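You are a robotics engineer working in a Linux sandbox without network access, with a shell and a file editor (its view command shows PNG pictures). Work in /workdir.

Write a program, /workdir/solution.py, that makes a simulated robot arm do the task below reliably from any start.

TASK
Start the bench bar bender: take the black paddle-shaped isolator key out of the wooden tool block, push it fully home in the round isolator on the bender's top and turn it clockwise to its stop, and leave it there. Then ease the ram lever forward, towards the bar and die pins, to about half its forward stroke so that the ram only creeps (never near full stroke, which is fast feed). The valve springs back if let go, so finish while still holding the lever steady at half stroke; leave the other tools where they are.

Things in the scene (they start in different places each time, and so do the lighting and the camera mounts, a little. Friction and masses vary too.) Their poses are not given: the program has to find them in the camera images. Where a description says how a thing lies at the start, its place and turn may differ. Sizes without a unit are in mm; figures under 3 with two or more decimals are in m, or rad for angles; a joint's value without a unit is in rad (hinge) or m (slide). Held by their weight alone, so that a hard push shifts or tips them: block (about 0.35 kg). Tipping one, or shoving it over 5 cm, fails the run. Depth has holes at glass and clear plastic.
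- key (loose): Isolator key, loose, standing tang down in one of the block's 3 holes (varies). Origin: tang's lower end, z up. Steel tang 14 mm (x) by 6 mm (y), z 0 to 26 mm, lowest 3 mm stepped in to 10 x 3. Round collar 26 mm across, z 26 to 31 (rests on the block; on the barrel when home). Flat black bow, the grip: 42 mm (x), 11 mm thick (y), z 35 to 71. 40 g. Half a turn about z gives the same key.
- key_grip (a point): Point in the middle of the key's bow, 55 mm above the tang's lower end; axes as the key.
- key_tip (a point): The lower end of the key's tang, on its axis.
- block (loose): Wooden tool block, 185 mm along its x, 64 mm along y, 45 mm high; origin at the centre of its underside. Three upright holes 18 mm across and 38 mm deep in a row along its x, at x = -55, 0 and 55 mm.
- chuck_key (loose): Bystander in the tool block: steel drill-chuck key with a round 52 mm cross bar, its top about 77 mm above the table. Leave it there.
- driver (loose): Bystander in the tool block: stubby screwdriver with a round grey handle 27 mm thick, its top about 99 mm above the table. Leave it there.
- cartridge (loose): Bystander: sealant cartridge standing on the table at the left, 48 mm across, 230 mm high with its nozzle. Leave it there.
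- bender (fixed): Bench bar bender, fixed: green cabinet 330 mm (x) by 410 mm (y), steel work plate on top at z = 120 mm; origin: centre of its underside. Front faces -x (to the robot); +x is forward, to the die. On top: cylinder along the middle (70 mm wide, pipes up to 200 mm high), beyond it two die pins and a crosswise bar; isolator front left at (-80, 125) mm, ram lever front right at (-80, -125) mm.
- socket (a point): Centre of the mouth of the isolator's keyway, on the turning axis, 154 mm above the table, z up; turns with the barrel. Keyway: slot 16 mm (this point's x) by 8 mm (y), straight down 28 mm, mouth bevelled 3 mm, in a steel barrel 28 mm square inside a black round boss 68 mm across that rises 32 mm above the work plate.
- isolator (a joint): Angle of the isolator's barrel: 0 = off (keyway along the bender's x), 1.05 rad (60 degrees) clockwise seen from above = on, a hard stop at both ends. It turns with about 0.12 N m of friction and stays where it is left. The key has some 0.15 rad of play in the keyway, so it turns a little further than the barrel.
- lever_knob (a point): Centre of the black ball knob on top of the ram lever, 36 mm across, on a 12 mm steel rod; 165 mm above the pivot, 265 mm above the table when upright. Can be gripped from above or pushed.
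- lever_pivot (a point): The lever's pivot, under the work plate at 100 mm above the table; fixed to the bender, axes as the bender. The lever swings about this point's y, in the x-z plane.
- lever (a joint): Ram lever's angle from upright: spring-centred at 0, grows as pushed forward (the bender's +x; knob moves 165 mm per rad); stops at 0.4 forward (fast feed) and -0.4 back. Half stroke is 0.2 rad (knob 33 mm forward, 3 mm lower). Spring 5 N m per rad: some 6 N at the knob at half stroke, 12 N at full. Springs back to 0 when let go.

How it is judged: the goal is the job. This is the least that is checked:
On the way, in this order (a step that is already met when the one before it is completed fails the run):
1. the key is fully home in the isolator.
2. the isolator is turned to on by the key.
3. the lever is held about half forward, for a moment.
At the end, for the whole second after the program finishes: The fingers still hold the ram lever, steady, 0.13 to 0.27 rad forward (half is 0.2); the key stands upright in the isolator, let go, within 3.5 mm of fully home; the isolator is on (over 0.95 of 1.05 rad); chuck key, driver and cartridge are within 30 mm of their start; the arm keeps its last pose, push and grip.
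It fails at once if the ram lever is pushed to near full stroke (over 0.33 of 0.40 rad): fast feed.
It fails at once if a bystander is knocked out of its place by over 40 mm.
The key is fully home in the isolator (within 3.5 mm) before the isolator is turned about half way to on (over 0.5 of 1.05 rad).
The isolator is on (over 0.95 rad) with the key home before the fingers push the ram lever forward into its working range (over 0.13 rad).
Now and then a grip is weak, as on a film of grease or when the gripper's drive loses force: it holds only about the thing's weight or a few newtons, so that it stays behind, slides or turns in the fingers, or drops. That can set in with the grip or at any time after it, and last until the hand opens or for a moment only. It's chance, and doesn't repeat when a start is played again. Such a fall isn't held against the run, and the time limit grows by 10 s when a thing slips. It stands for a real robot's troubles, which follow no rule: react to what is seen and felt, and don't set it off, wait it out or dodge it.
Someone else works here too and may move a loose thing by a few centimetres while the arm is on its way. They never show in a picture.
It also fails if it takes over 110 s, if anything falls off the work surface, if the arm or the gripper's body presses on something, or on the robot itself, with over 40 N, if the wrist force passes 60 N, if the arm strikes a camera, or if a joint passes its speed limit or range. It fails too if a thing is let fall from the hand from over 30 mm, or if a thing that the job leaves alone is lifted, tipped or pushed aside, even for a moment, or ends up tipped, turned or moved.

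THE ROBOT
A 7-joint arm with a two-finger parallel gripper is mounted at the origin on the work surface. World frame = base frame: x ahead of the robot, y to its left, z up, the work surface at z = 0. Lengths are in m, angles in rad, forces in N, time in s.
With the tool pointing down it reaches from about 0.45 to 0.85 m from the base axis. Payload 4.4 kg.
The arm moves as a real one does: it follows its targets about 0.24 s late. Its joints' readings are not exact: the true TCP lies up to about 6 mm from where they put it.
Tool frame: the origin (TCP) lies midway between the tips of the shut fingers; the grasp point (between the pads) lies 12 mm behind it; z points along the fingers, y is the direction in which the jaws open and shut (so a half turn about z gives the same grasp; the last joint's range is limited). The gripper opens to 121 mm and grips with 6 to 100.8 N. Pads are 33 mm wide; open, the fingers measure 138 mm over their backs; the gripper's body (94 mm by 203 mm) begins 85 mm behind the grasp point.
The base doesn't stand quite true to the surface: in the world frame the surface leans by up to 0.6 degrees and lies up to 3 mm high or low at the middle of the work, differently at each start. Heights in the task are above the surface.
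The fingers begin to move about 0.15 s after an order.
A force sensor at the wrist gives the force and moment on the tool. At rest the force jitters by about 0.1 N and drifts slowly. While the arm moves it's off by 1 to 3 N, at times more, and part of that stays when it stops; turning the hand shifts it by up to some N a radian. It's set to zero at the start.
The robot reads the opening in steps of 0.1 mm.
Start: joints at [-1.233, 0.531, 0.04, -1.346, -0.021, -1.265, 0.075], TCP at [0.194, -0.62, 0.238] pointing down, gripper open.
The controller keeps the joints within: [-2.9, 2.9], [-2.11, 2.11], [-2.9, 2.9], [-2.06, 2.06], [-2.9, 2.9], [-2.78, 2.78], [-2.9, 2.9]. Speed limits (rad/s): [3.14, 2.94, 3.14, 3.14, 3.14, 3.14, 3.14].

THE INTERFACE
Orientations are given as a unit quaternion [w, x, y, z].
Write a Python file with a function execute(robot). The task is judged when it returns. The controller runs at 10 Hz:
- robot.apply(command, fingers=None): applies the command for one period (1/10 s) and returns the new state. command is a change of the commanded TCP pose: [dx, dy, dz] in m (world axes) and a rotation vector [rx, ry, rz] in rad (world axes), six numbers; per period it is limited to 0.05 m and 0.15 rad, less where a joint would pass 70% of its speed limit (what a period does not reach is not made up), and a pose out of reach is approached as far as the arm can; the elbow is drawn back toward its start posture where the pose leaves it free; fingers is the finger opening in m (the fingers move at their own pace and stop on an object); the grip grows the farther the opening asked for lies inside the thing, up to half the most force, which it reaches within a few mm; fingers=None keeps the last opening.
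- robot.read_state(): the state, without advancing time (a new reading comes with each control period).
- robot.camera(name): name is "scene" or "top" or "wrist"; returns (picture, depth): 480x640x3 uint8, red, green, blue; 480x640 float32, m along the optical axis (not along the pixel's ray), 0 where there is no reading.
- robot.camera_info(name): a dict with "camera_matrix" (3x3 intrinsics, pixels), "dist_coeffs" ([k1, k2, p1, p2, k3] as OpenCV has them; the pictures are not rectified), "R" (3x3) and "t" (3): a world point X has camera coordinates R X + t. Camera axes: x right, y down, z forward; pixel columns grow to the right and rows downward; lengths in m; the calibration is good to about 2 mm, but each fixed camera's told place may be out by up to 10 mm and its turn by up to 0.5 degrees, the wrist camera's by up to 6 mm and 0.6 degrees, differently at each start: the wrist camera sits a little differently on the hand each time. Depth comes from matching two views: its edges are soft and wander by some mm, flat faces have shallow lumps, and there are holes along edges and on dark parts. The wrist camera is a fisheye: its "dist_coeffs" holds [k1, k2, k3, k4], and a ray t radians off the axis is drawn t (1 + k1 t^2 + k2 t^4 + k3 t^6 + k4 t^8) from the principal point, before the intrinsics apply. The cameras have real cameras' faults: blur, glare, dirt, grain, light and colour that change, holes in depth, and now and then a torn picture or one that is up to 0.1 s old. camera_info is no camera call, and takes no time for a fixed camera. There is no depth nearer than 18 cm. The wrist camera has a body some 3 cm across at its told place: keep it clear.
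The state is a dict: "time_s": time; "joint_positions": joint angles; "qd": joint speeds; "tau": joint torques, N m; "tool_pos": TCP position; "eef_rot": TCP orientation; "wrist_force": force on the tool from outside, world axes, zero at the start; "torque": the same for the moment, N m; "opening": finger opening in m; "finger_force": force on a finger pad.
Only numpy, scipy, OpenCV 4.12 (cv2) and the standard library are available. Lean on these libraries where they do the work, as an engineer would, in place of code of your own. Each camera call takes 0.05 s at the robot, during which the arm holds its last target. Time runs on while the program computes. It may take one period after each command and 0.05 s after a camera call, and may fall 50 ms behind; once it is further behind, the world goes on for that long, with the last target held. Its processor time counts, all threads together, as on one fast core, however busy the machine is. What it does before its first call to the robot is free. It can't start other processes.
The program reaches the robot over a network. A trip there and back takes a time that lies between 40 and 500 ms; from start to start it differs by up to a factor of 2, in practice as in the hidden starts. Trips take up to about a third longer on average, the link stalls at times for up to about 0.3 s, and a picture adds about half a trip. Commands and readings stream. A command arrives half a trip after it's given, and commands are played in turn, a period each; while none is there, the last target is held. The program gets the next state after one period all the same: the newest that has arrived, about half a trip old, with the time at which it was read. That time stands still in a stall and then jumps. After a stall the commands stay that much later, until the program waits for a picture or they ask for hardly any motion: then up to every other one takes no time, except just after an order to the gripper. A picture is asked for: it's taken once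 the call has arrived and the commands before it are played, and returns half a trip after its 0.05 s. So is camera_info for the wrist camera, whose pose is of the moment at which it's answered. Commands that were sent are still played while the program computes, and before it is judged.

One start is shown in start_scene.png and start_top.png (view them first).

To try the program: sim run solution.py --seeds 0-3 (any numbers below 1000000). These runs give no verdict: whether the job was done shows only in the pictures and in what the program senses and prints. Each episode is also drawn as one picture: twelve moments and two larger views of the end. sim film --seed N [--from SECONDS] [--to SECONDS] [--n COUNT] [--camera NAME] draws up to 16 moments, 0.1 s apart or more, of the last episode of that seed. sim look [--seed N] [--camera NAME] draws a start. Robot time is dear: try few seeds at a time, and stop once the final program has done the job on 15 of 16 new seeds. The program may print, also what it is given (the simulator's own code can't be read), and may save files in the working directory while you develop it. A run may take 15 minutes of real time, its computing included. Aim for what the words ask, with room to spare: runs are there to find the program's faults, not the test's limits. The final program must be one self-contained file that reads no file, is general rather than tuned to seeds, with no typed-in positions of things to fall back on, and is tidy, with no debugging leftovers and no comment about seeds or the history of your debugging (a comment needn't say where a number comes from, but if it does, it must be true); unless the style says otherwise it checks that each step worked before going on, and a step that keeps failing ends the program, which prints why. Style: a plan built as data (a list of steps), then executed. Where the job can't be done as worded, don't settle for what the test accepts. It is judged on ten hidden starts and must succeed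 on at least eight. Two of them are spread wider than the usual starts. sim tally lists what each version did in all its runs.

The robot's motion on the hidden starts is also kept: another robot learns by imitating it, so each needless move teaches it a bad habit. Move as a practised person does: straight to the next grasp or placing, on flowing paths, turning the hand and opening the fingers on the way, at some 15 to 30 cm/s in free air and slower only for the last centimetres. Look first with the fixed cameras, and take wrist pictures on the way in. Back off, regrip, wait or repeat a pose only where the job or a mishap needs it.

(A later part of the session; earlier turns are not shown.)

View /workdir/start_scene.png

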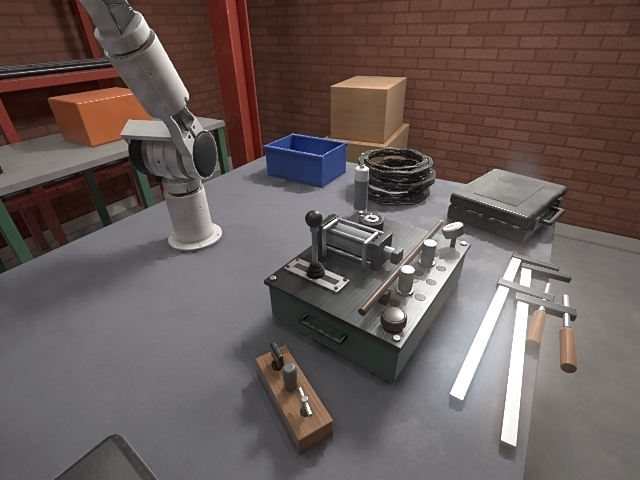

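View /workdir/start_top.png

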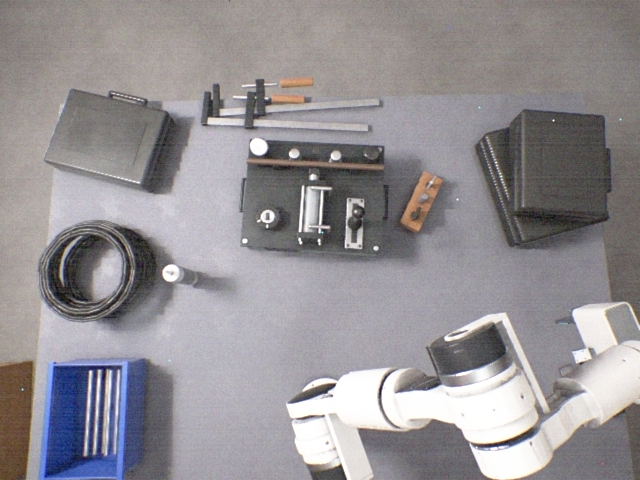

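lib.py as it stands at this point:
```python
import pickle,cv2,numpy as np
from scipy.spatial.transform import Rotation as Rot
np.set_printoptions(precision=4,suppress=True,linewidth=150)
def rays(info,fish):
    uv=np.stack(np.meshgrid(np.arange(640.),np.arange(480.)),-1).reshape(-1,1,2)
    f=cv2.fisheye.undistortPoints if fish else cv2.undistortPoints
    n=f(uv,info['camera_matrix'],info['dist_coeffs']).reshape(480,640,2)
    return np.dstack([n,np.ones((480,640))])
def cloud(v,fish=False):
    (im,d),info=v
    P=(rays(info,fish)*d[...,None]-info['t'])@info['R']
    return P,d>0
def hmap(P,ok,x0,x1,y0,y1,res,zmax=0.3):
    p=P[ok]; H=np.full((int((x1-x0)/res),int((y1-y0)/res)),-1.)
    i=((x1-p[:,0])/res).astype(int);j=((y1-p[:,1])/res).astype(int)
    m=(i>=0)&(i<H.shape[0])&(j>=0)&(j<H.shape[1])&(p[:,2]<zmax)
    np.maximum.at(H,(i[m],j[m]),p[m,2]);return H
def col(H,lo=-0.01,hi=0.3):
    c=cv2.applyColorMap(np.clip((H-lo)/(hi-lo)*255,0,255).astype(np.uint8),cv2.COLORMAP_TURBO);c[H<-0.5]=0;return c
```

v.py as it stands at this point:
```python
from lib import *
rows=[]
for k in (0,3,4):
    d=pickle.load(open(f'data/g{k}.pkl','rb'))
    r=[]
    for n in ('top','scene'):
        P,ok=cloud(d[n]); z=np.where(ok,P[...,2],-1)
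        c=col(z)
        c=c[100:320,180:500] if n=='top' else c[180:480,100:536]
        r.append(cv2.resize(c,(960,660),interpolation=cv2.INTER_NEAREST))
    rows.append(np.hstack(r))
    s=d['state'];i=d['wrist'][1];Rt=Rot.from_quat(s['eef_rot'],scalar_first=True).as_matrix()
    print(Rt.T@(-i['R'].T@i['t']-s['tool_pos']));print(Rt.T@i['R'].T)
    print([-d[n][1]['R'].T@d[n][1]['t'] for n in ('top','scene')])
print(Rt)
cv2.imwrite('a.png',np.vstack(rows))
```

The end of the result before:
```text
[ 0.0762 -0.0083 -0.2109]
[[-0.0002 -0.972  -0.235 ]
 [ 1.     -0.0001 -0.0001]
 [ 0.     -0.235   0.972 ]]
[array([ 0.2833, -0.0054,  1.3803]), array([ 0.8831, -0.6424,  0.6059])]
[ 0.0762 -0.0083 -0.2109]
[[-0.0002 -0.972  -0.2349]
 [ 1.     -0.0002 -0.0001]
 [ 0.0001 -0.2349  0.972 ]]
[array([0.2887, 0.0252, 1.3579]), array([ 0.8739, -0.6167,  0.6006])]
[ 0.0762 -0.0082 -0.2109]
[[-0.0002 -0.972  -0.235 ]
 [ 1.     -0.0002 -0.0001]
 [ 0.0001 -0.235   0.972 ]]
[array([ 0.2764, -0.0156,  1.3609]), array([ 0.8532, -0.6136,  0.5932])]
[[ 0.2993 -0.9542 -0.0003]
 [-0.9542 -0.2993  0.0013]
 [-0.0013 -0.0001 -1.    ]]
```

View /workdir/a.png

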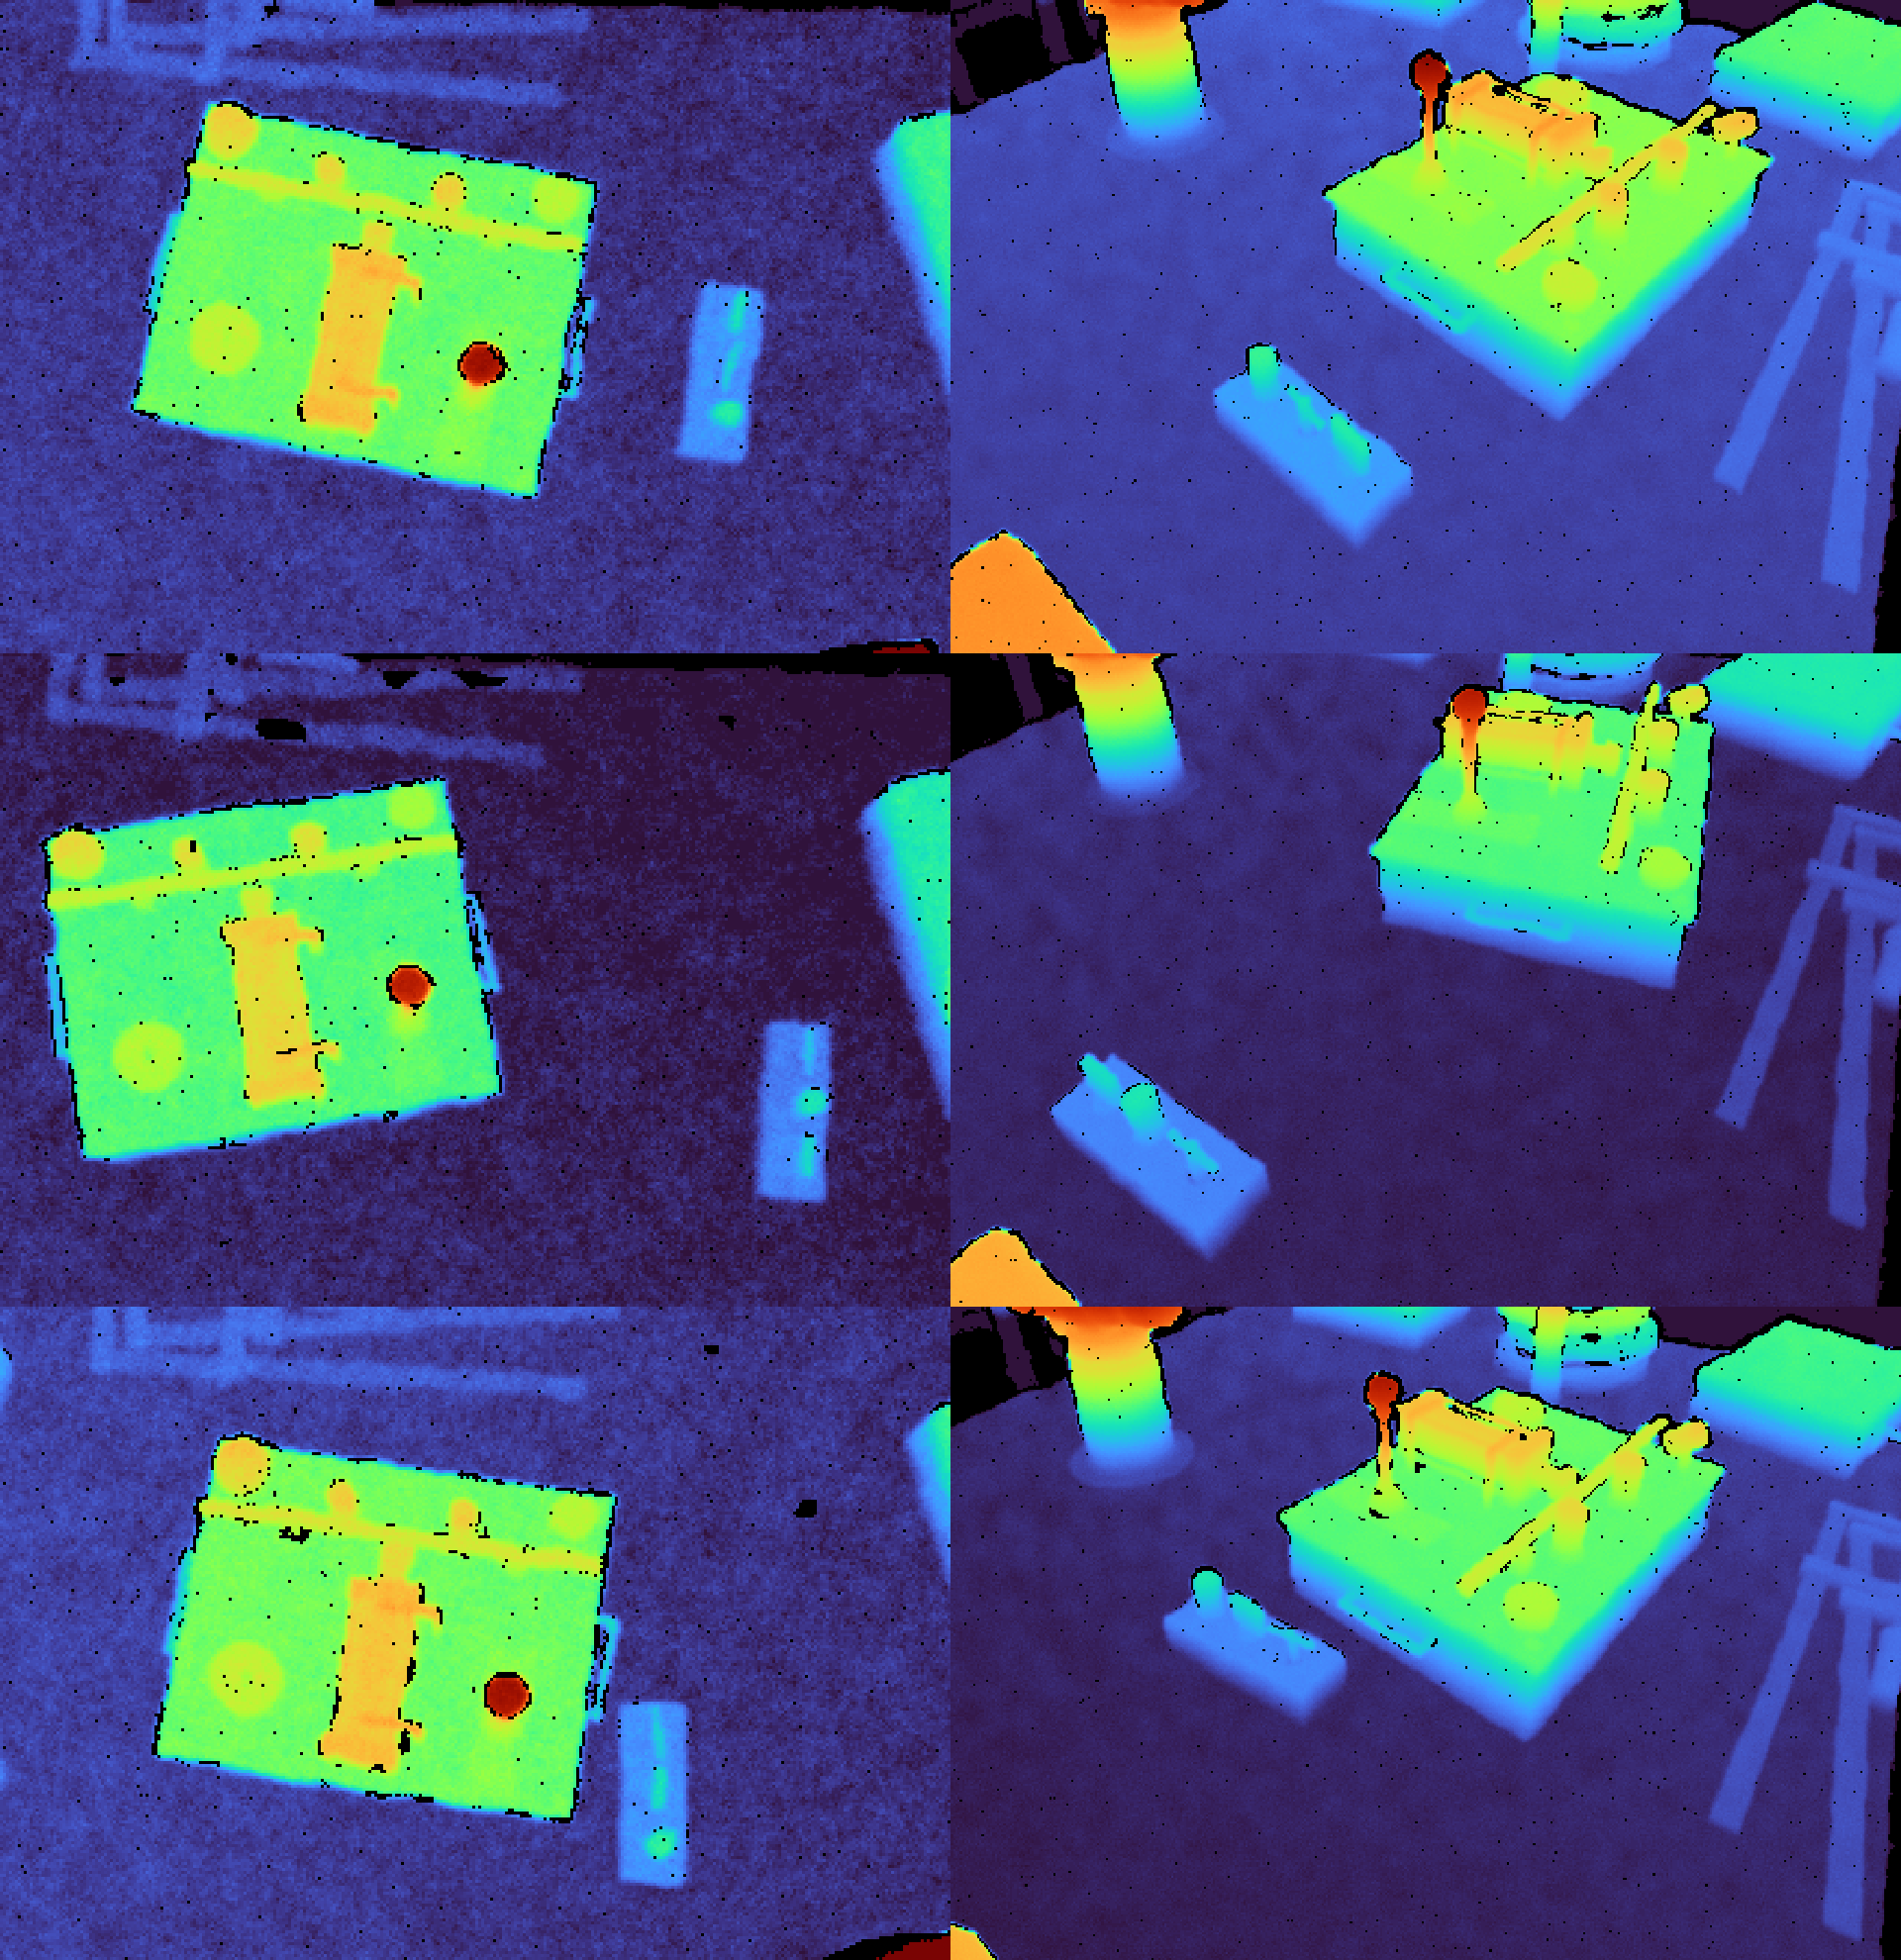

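```bash
cd /workdir; cat > coarse.py <<'E'
import cv2
import numpy as np
from scipy.optimize import least_squares
from scipy.spatial.transform import Rotation

BENDER_SIZE = (0.330, 0.410)
PLATE_Z = 0.120
BLOCK_SIZE = (0.185, 0.064)
BLOCK_Z = 0.045
HOLES_X = (-0.055, 0.0, 0.055)

class Failed(Exception): pass

def rot2(a):
    return np.array([[np.cos(a), -np.sin(a)], [np.sin(a), np.cos(a)]])

def fold(a, near=0.0):
    return (a - near + np.pi / 2) % np.pi - np.pi / 2 + near

class View:
    _rays = {}
    def __init__(self, name, picture, depth, info):
        self.name, self.picture, self.depth = name, picture, depth
        self.K, self.dist = np.asarray(info["camera_matrix"], float), np.asarray(info["dist_coeffs"], float)
        self.R, self.t = np.asarray(info["R"], float), np.asarray(info["t"], float)
        if name not in self._rays:
            grid = np.stack(np.meshgrid(np.arange(640.0), np.arange(480.0)), -1).reshape(-1, 1, 2)
            undistort = cv2.fisheye.undistortPoints if name == "wrist" else cv2.undistortPoints
            flat = undistort(grid, self.K, self.dist).reshape(480, 640, 2)
            self._rays[name] = np.dstack([flat, np.ones((480, 640))])
    def cloud(self):
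        ok = self.depth > 0
        return (self._rays[self.name][ok] * self.depth[ok][:, None] - self.t) @ self.R, self.picture[ok].astype(np.float32)

def fit_plane(p, z0, bands):
    plane = np.array([0, 0, z0], float)
    A = np.c_[p[:, :2], np.ones(len(p))]
    for band in bands:
        near = np.abs(p[:, 2] - A @ plane) < band
        plane = np.linalg.lstsq(A[near], p[near, 2], rcond=None)[0]
    return plane

def above_table(view):
    p, c = view.cloud()
    keep = (np.hypot(p[:, 0], p[:, 1]) < 1.1) & (p[:, 0] > 0.15) & (np.abs(p[:, 2] - 0.13) < 0.18)
    p, c = p[keep], c[keep]
    plane = fit_plane(p[::15], 0.0, (0.03, 0.015, 0.008, 0.005))
    p[:, 2] -= p[:, :2] @ plane[:2] + plane[2]
    return p, c

def find_rectangle(xy, size, cell=0.004):
    """Centre and turn of the patch of points that is most like a rectangle of this size."""
    low = xy.min(0) - 0.02
    ij = ((xy - low) / cell).astype(int)
    grid = np.zeros(ij.max(0)[::-1] + 6, np.uint8)
    grid[ij[:, 1], ij[:, 0]] = 1
    grid = cv2.morphologyEx(grid, cv2.MORPH_CLOSE, np.ones((3, 3)))
    grid = cv2.morphologyEx(grid, cv2.MORPH_OPEN, np.ones((5, 5)))
    best = None
    for contour in cv2.findContours(grid, cv2.RETR_EXTERNAL, cv2.CHAIN_APPROX_NONE)[0]:
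        edge = (contour[:, 0] + 0.5) * cell + low
        centre, sides, angle = cv2.minAreaRect(edge.astype(np.float32))
        for s, a in ((sides, angle), (sides[::-1], angle + 90)):
            misfit = np.abs(np.array(s) - size).sum()
            if best is None or misfit < best[0]:
                best = misfit, edge, [*centre, np.radians(a), 0.0]
    misfit, edge, guess = best
    def outside(v):
        return (np.abs((edge - v[:2]) @ rot2(v[2])) - np.array(size) / 2).max(1) - v[3]
    v = least_squares(outside, guess, loss="cauchy", f_scale=0.003).x
    print('   misfit',round(misfit,3),v, np.mean(np.abs(outside(v))<0.005))
    return v[:2], fold(v[2])

def woodiness(c):
    return (c[:, 0] - c[:, 2]) / (c[:, 0] + c[:, 2] + 10)

def survey(top):
    p, c = above_table(top)
    bender = find_rectangle(p[(p[:, 2] > PLATE_Z - 0.015) & (p[:,2]<0.29), :2], BENDER_SIZE)
    off = (np.abs((p[:, :2] - bender[0]) @ rot2(bender[1])) - np.array(BENDER_SIZE) / 2).max(1) > 0.005
    wood = off & (woodiness(c) > np.median(woodiness(c)) + 0.1) & (np.abs(p[:,2]-BLOCK_Z)<0.015)
    block = find_rectangle(p[wood | (off & (p[:, 2] > 0.055) & (p[:,2]<0.105)), :2], BLOCK_SIZE)
    return bender, block
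E
cat > v.py <<'E'
from lib import *
from coarse import *
import time
for k in range(6):
    d=pickle.load(open(f'data/g{k}.pkl','rb'))
    V={n:View(n,*d[n][0],d[n][1]) for n in('top','scene')}
    t=time.process_time()
    be,bl=survey(V['top']);print(k,be,bl,time.process_time()-t)
    for n in V:
        p,c=above_table(V[n])
        near=np.hypot(*(p[:,:2]-bl[0]).T)<0.13
        p,c=p[near],c[near]
        b=bl
        if n=='scene':
            w=(woodiness(c)>0.1)&(np.abs(p[:,2]-BLOCK_Z)<0.008)
            b=find_rectangle(p[w|((p[:,2]>0.055)&(p[:,2]<0.105)),:2],BLOCK_SIZE)
        q=(p[:,:2]-b[0])@rot2(b[1])
        for x in HOLES_X:
            m=(np.abs(q[:,0]-x)<0.02)&(np.abs(q[:,1])<0.025)&(p[:,2]>0.06)&(p[:,2]<0.11)
            print('     ',n,x,m.sum(),np.percentile(p[m,2],[50,90]),np.median(c[m].mean(1)),q[m].std(0))
E
OMP_NUM_THREADS=1 python3 v.py
```

```text
   misfit 0.009 [ 0.6196  0.0514  2.9387 -0.0032] 0.8870523415977961
   misfit 0.017 [ 0.561  -0.3241  2.9869  0.    ] 0.9836065573770492
0 (array([0.6196, 0.0514]), np.float64(-0.20292551321726204)) (array([ 0.561 , -0.3241]), np.float64(-0.15472577998926695)) 0.33753798599999985
      top -0.055 86 [0.0868 0.0992] 154.5 [0.0071 0.0086]
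      top 0.0 43 [0.0701 0.0774] 135.33333 [0.0116 0.0042]
      top 0.055 71 [0.0763 0.0888] 82.666664 [0.0109 0.0051]
   misfit 0.012 [ 0.5602 -0.3254  2.989   0.0001] 0.8760330578512396
      scene -0.055 239 [0.0862 0.0982] 88.333336 [0.0063 0.007 ]
      scene 0.0 106 [0.0727 0.0786] 153.0 [0.0102 0.0046]
      scene 0.055 235 [0.0812 0.0898] 78.333336 [0.0111 0.0045]
   misfit 0.01 [ 0.6427  0.0846  2.9804 -0.003 ] 0.9096045197740112
   misfit 0.012 [ 0.4992 -0.2927  0.1848 -0.0008] 0.9741379310344828
1 (array([0.6427, 0.0846]), np.float64(-0.16119284400383904)) (array([ 0.4992, -0.2927]), np.float64(0.18475766604409305)) 0.18673333700000017
      top -0.055 32 [0.0693 0.0778] 227.16667 [0.0104 0.0035]
      top 0.0 61 [0.0761 0.0865] 100.333336 [0.0107 0.0047]
      top 0.055 95 [0.0866 0.0982] 128.33333 [0.0087 0.0086]
   misfit 0.013 [ 0.5001 -0.2951  0.2392 -0.0025] 0.6829268292682927
      scene -0.055 98 [0.0721 0.0789] 65.83333 [0.0096 0.0051]
      scene 0.0 185 [0.0753 0.0881] 25.333334 [0.0111 0.0042]
      scene 0.055 263 [0.0875 0.0993] 40.666668 [0.0068 0.007 ]
   misfit 0.006 [ 0.5654  0.0404  0.0362 -0.0037] 0.8977900552486188
   misfit 0.01 [ 0.4275 -0.4301  2.9076 -0.0005] 0.957983193277311
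2 (array([0.5654, 0.0404]), np.float64(0.036207186002475966)) (array([ 0.4275, -0.4301]), np.float64(-0.2339879438318473)) 0.23018014599999992
      top -0.055 80 [0.0819 0.0911] 82.83333 [0.0109 0.0053]
      top 0.0 118 [0.0878 0.1023] 140.16667 [0.0087 0.0105]
      top 0.055 43 [0.0705 0.0766] 158.33333 [0.0109 0.004 ]
   misfit 0.014 [ 0.4249 -0.4211  2.9046 -0.0003] 0.9834710743801653
      scene -0.055 138 [0.0868 0.0906] 82.666664 [0.0109 0.0044]
      scene 0.0 382 [0.0879 0.0987] 91.5 [0.0076 0.007 ]
      scene 0.055 159 [0.0757 0.0809] 122.0 [0.0107 0.0037]
   misfit 0.006 [ 0.5996  0.1457  0.1832 -0.0036] 0.9348441926345609
   misfit 0.009 [ 0.4739 -0.4024  3.0461 -0.0004] 0.975
3 (array([0.5996, 0.1457]), np.float64(0.18315700526743162)) (array([ 0.4739, -0.4024]), np.float64(-0.09550307521543733)) 0.08663180500000012
      top -0.055 80 [0.0789 0.0896] 102.33333 [0.0108 0.0057]
      top 0.0 90 [0.0895 0.1008] 177.83333 [0.0079 0.0084]
      top 0.055 42 [0.069  0.0776] 191.83334 [0.0103 0.0036]
   misfit 0.01 [ 0.4849 -0.4186  3.0677  0.    ] 0.8731343283582089
      scene -0.055 202 [0.081  0.0901] 68.666664 [0.0108 0.0043]
      scene 0.0 354 [0.0871 0.0983] 145.16666 [0.0075 0.0067]
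      scene 0.055 139 [0.0738 0.0782] 118.666664 [0.0106 0.0031]
   misfit 0.006 [ 0.5893  0.0573  2.9825 -0.0034] 0.9553072625698324
   misfit 0.007 [ 0.4308 -0.2125  3.1259 -0.0006] 1.0
4 (array([0.5893, 0.0573]), np.float64(-0.15905589271396536)) (array([ 0.4308, -0.2125]), np.float64(-0.01572013267947714)) 0.09414309199999993
      top -0.055 97 [0.0904 0.1028] 151.66667 [0.0083 0.0088]
      top 0.0 72 [0.0788 0.0868] 107.16667 [0.0112 0.0047]
      top 0.055 39 [0.0689 0.0746] 235.33333 [0.0101 0.0033]
   misfit 0.003 [ 0.4226 -0.2123  3.1187 -0.0017] 0.7154471544715447
      scene -0.055 200 [0.0843 0.0976] 74.333336 [0.0065 0.007 ]
      scene 0.0 179 [0.078  0.0887] 50.0 [0.0115 0.0048]
      scene 0.055 83 [0.072  0.0766] 109.666664 [0.0101 0.0039]
   misfit 0.007 [ 0.6335  0.1158  3.0519 -0.0036] 0.9353932584269663
   misfit 0.012 [ 0.5001 -0.4477  2.7677 -0.    ] 0.9824561403508771
5 (array([0.6335, 0.1158]), np.float64(-0.0896601460396127)) (array([ 0.5001, -0.4477]), np.float64(-0.37387485877412097)) 0.0796338780000001
      top -0.055 67 [0.0798 0.0891] 124.333336 [0.0114 0.005 ]
      top 0.0 45 [0.0686 0.0792] 248.0 [0.0104 0.0043]
      top 0.055 100 [0.0866 0.1025] 166.83333 [0.0086 0.0089]
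   misfit 0.011 [ 0.5071 -0.4508  2.7765 -0.0016] 0.9122807017543859
      scene -0.055 161 [0.0861 0.0904] 72.333336 [0.0118 0.0034]
      scene 0.0 138 [0.075 0.08 ] 115.16667 [0.0108 0.0031]
      scene 0.055 470 [0.0894 0.0986] 117.666664 [0.0069 0.0069]
```

```bash
cd /workdir; cat > ex.py <<'E'
import pickle,glob
from scipy.interpolate import BSpline
def down(yaw):
    return Rotation.from_euler("z", yaw) * Rotation.from_euler("x", np.pi)
LOG=[]
class Arm:
    def __init__(self, robot):
        self.robot = robot
        self.state = robot.read_state()
        self.pos = np.array(self.state["tool_pos"], float)
        self.rot = Rotation.from_quat(self.state["eef_rot"], scalar_first=True)
    def step(self, pos=None, rot=None, fingers=None):
        pos = self.pos if pos is None else np.array(pos, float)
        rot = self.rot if rot is None else rot
        self.state = self.robot.apply(np.r_[pos - self.pos, (rot * self.rot.inv()).as_rotvec()], fingers=fingers)
        self.pos, self.rot = pos, rot
        LOG.append((pos,rot.as_rotvec(),self.state))
    def move(self, points, rot=None, fingers=None, speed=0.28):
        ctrl = np.array([self.pos, *points], float)
        k = min(2, len(ctrl) - 1)
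        knots = np.r_[np.zeros(k), np.linspace(0, 1, len(ctrl) - k + 1), np.ones(k)]
        path = BSpline(knots, ctrl, k)(np.linspace(0, 1, 200))
        s = np.r_[0, np.cumsum(np.linalg.norm(np.diff(path, axis=0), axis=1))]
        start = self.rot
        turn = np.zeros(3) if rot is None else (rot * start.inv()).as_rotvec()
        T=max(s[-1]/speed+0.5, np.linalg.norm(turn)/0.9+0.5)
        n=int(np.ceil(T*10)); v=np.minimum(1,np.minimum(np.arange(n)+.5,n-.5-np.arange(n))/5); v=np.sin(v*np.pi/2)**2
        for u in np.cumsum(v)/v.sum():
            self.step([np.interp(u*s[-1], s, path[:, i]) for i in range(3)], Rotation.from_rotvec(turn*u)*start, fingers)
    def wait(self,n,fingers=None):
        for _ in range(n): self.step(fingers=fingers)
def execute(robot):
    D={}
    def pic(tag,n='wrist'):
        D[tag]=(robot.camera(n),robot.camera_info(n),robot.read_state(),arm.pos.copy()); return View(n,*D[tag][0],D[tag][1])
    arm=Arm(robot)
    top=pic('top','top')
    be,bl=survey(top)
    p,c=above_table(top); q=(p[:,:2]-bl[0])@rot2(bl[1])
    h=[np.percentile(p[(np.abs(q[:,0]-x)<0.02)&(np.abs(q[:,1])<0.025)&(p[:,2]>0.06)&(p[:,2]<0.11),2],90) for x in HOLES_X]
    key=bl[0]+rot2(bl[1])@[HOLES_X[np.argsort(h)[1]],0]
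    D['be'],D['bl'],D['key']=be,bl,key
    arm.move([[*key,0.26],[*key,0.135]],down(bl[1]),0.05)
    arm.wait(4);pic('key');pic('key2')
    arm.move([[*key,0.11]]);arm.wait(4);pic('key3')
    so=be[0]+rot2(be[1])@[-0.08,0.125]; kn=be[0]+rot2(be[1])@[-0.08,-0.125]
    arm.move([[*key,0.36],[*kn,0.36],[*so,0.36],[*so,0.24]],down(be[1]),0.011)
    arm.wait(4);pic('so1')
    arm.move([[*(so+rot2(be[1])@[-0.03,0]),0.215]]);arm.wait(4);pic('so2')
    arm.move([[*so,0.21]],down(be[1]-1.2),0.05);arm.wait(4)
    arm.move([[*so,0.33],[*kn,0.33],[*kn,0.31]],down(be[1]-np.pi/2),0.07);arm.wait(4);pic('kn')
    D['log']=LOG
    pickle.dump(D,open('/workdir/data/e%d.pkl'%len(glob.glob('/workdir/data/e*.pkl')),'wb'))
E
cat coarse.py ex.py > ex_run.py; sim run ex_run.py --seeds 3-5
cat > v.py <<'E'
from lib import *
rows=[]
for k in range(3):
    d=pickle.load(open(f'data/e{k}.pkl','rb'))
    r=[];r2=[]
    for n in ('key','key3','so1','so2','kn'):
        P,ok=cloud(d[n][:2],True); z=np.where(ok,P[...,2],-1)
        c=col(z,*((0.03,0.15) if 'key' in n else (0.11,0.25) if 'so' in n else (.15,.33)))
        r.append(cv2.resize(d[n][0][0][130:330,240:430,::-1],None,fx=2,fy=2,interpolation=cv2.INTER_CUBIC))
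        r2.append(cv2.resize(c[130:330,240:430],None,fx=2,fy=2,interpolation=cv2.INTER_NEAREST))
        print(n,d[n][2]['time_s'],d[n][2]['tool_pos']-d[n][3],d[n][2]['wrist_force'],d[n][2]['joint_positions'])
    rows+=[np.hstack(r),np.hstack(r2)]
cv2.imwrite('a.png',np.vstack(rows[:4]));cv2.imwrite('b.png',np.vstack(rows[4:]))
E
python3 v.py
```

View /workdir/a.png

View /workdir/b.png

```text
seed 3: ran (19.82 s, 0.51 s of it while the program computed)
  peaks (forces smoothed over 0.04 s; joint_speed as a share of its limit): {'wrist_N': 1.36, 'joint_speed': 0.25}
  printed:
       misfit 0.006 [ 0.56539745  0.04039881  0.03620719 -0.00372667] 0.8977900552486188
       misfit 0.01 [ 4.27451690e-01 -4.30098957e-01  2.90760471e+00 -5.48211982e-04] 0.957983193277311
seed 4: ran (18.2 s, 0.23 s of it while the program computed)
  peaks (forces smoothed over 0.04 s; joint_speed as a share of its limit): {'wrist_N': 1.41, 'joint_speed': 0.24}
  printed:
       misfit 0.01 [ 0.64268532  0.08456942  2.98039981 -0.00299058] 0.9096045197740112
       misfit 0.012 [ 0.49915462 -0.2926594   0.18475767 -0.00075875] 0.9741379310344828
seed 5: ran (21.09 s, 0.17 s of it while the program computed)
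  peaks (forces smoothed over 0.04 s; joint_speed as a share of its limit): {'wrist_N': 1.4, 'joint_speed': 0.24}
  printed:
       misfit 0.007 [ 0.63349055  0.11576848  3.05193251 -0.00364753] 0.9353932584269663
       misfit 0.012 [ 5.00137448e-01 -4.47734133e-01  2.76771779e+00 -6.40655021e-07] 0.9824561403508771
seed 3 drawn, picture: /workdir/pics/film_9_3.png
seed 4 drawn, picture: /workdir/pics/film_9_4.png
seed 5 drawn, picture: /workdir/pics/film_9_5.png
3 run
key 3.5833 [-0.0001 -0.      0.0005] [-0.5615 -0.0637 -0.3827] [-0.8802  0.4497  0.1501 -1.7714 -0.0812 -0.9259 -0.4621]
key3 6.2167 [-0.0001 -0.      0.0005] [-0.4723 -0.0194 -0.0669] [-0.834   0.4895  0.0866 -1.7833 -0.0529 -0.8704 -0.4895]
so1 11.0417 [-0.0001 -0.0001  0.0005] [-0.496  -0.0657 -0.1696] [ 0.2404  0.2486  0.2022 -1.7725 -0.0554 -1.1253  0.4242]
so2 12.9333 [-0.0002 -0.0001  0.0004] [-0.3073  0.2232 -0.41  ] [ 0.3413  0.2364  0.1008 -1.8609 -0.0278 -1.0451  0.4171]
kn 18.2833 [-0.0001  0.      0.0005] [ 0.2083 -0.2094 -0.1795] [ 0.0756  0.2601 -0.2242 -1.5913  0.0587 -1.2969  1.3772]
key 3.6833 [-0.     -0.0004  0.0008] [ 1.5549 -0.02    0.0122] [-0.6203  0.469   0.2198 -1.7371 -0.121  -0.9475 -0.5377]
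key3 5.8 [-0.     -0.0003  0.0007] [ 1.2169 -0.1943  0.0191] [-0.5613  0.509   0.1376 -1.7447 -0.085  -0.8926 -0.5724]
so1 10.0583 [-0.0003 -0.0006  0.0006] [ 0.8246 -0.2204 -0.0575] [ 0.3285  0.4638  0.1447 -1.4481 -0.0694 -1.2341  0.6424]
so2 11.725 [-0.0001 -0.0005  0.0007] [ 1.0516 -0.027  -0.087 ] [ 0.3917  0.4441  0.0861 -1.549  -0.0415 -1.1494  0.6479]
kn 16.7333 [ 0.0001 -0.0002  0.0008] [-0.1639  0.5052  0.0346] [ 0.1476  0.3374 -0.1745 -1.4812  0.058  -1.3284  1.7006]
key 3.9333 [-0.0001 -0.0001  0.0001] [-0.3619 -0.7379 -0.1201] [-0.805   0.544   0.1592 -1.6053 -0.0978 -1.     -0.2415]
key3 6.8667 [-0.0001 -0.0001  0.    ] [-0.1962 -0.4061 -0.1899] [-0.7686  0.5787  0.1048 -1.6183 -0.0706 -0.9481 -0.2655]
so1 12.175 [-0.0001 -0.0001  0.    ] [-0.2849 -0.7567  0.0673] [ 0.3389  0.4436  0.2045 -1.4823 -0.093  -1.2252  0.6455]
so2 14.2167 [-0.0002 -0.0001 -0.    ] [-0.4689 -0.6839  0.1319] [ 0.416   0.4262  0.1244 -1.5786 -0.0567 -1.1404  0.6428]
kn 19.6333 [-0.0001 -0.0001  0.    ] [ 0.5607 -0.13    0.1561] [ 0.1885  0.3331 -0.1686 -1.4883  0.0565 -1.3252  1.6758]
```

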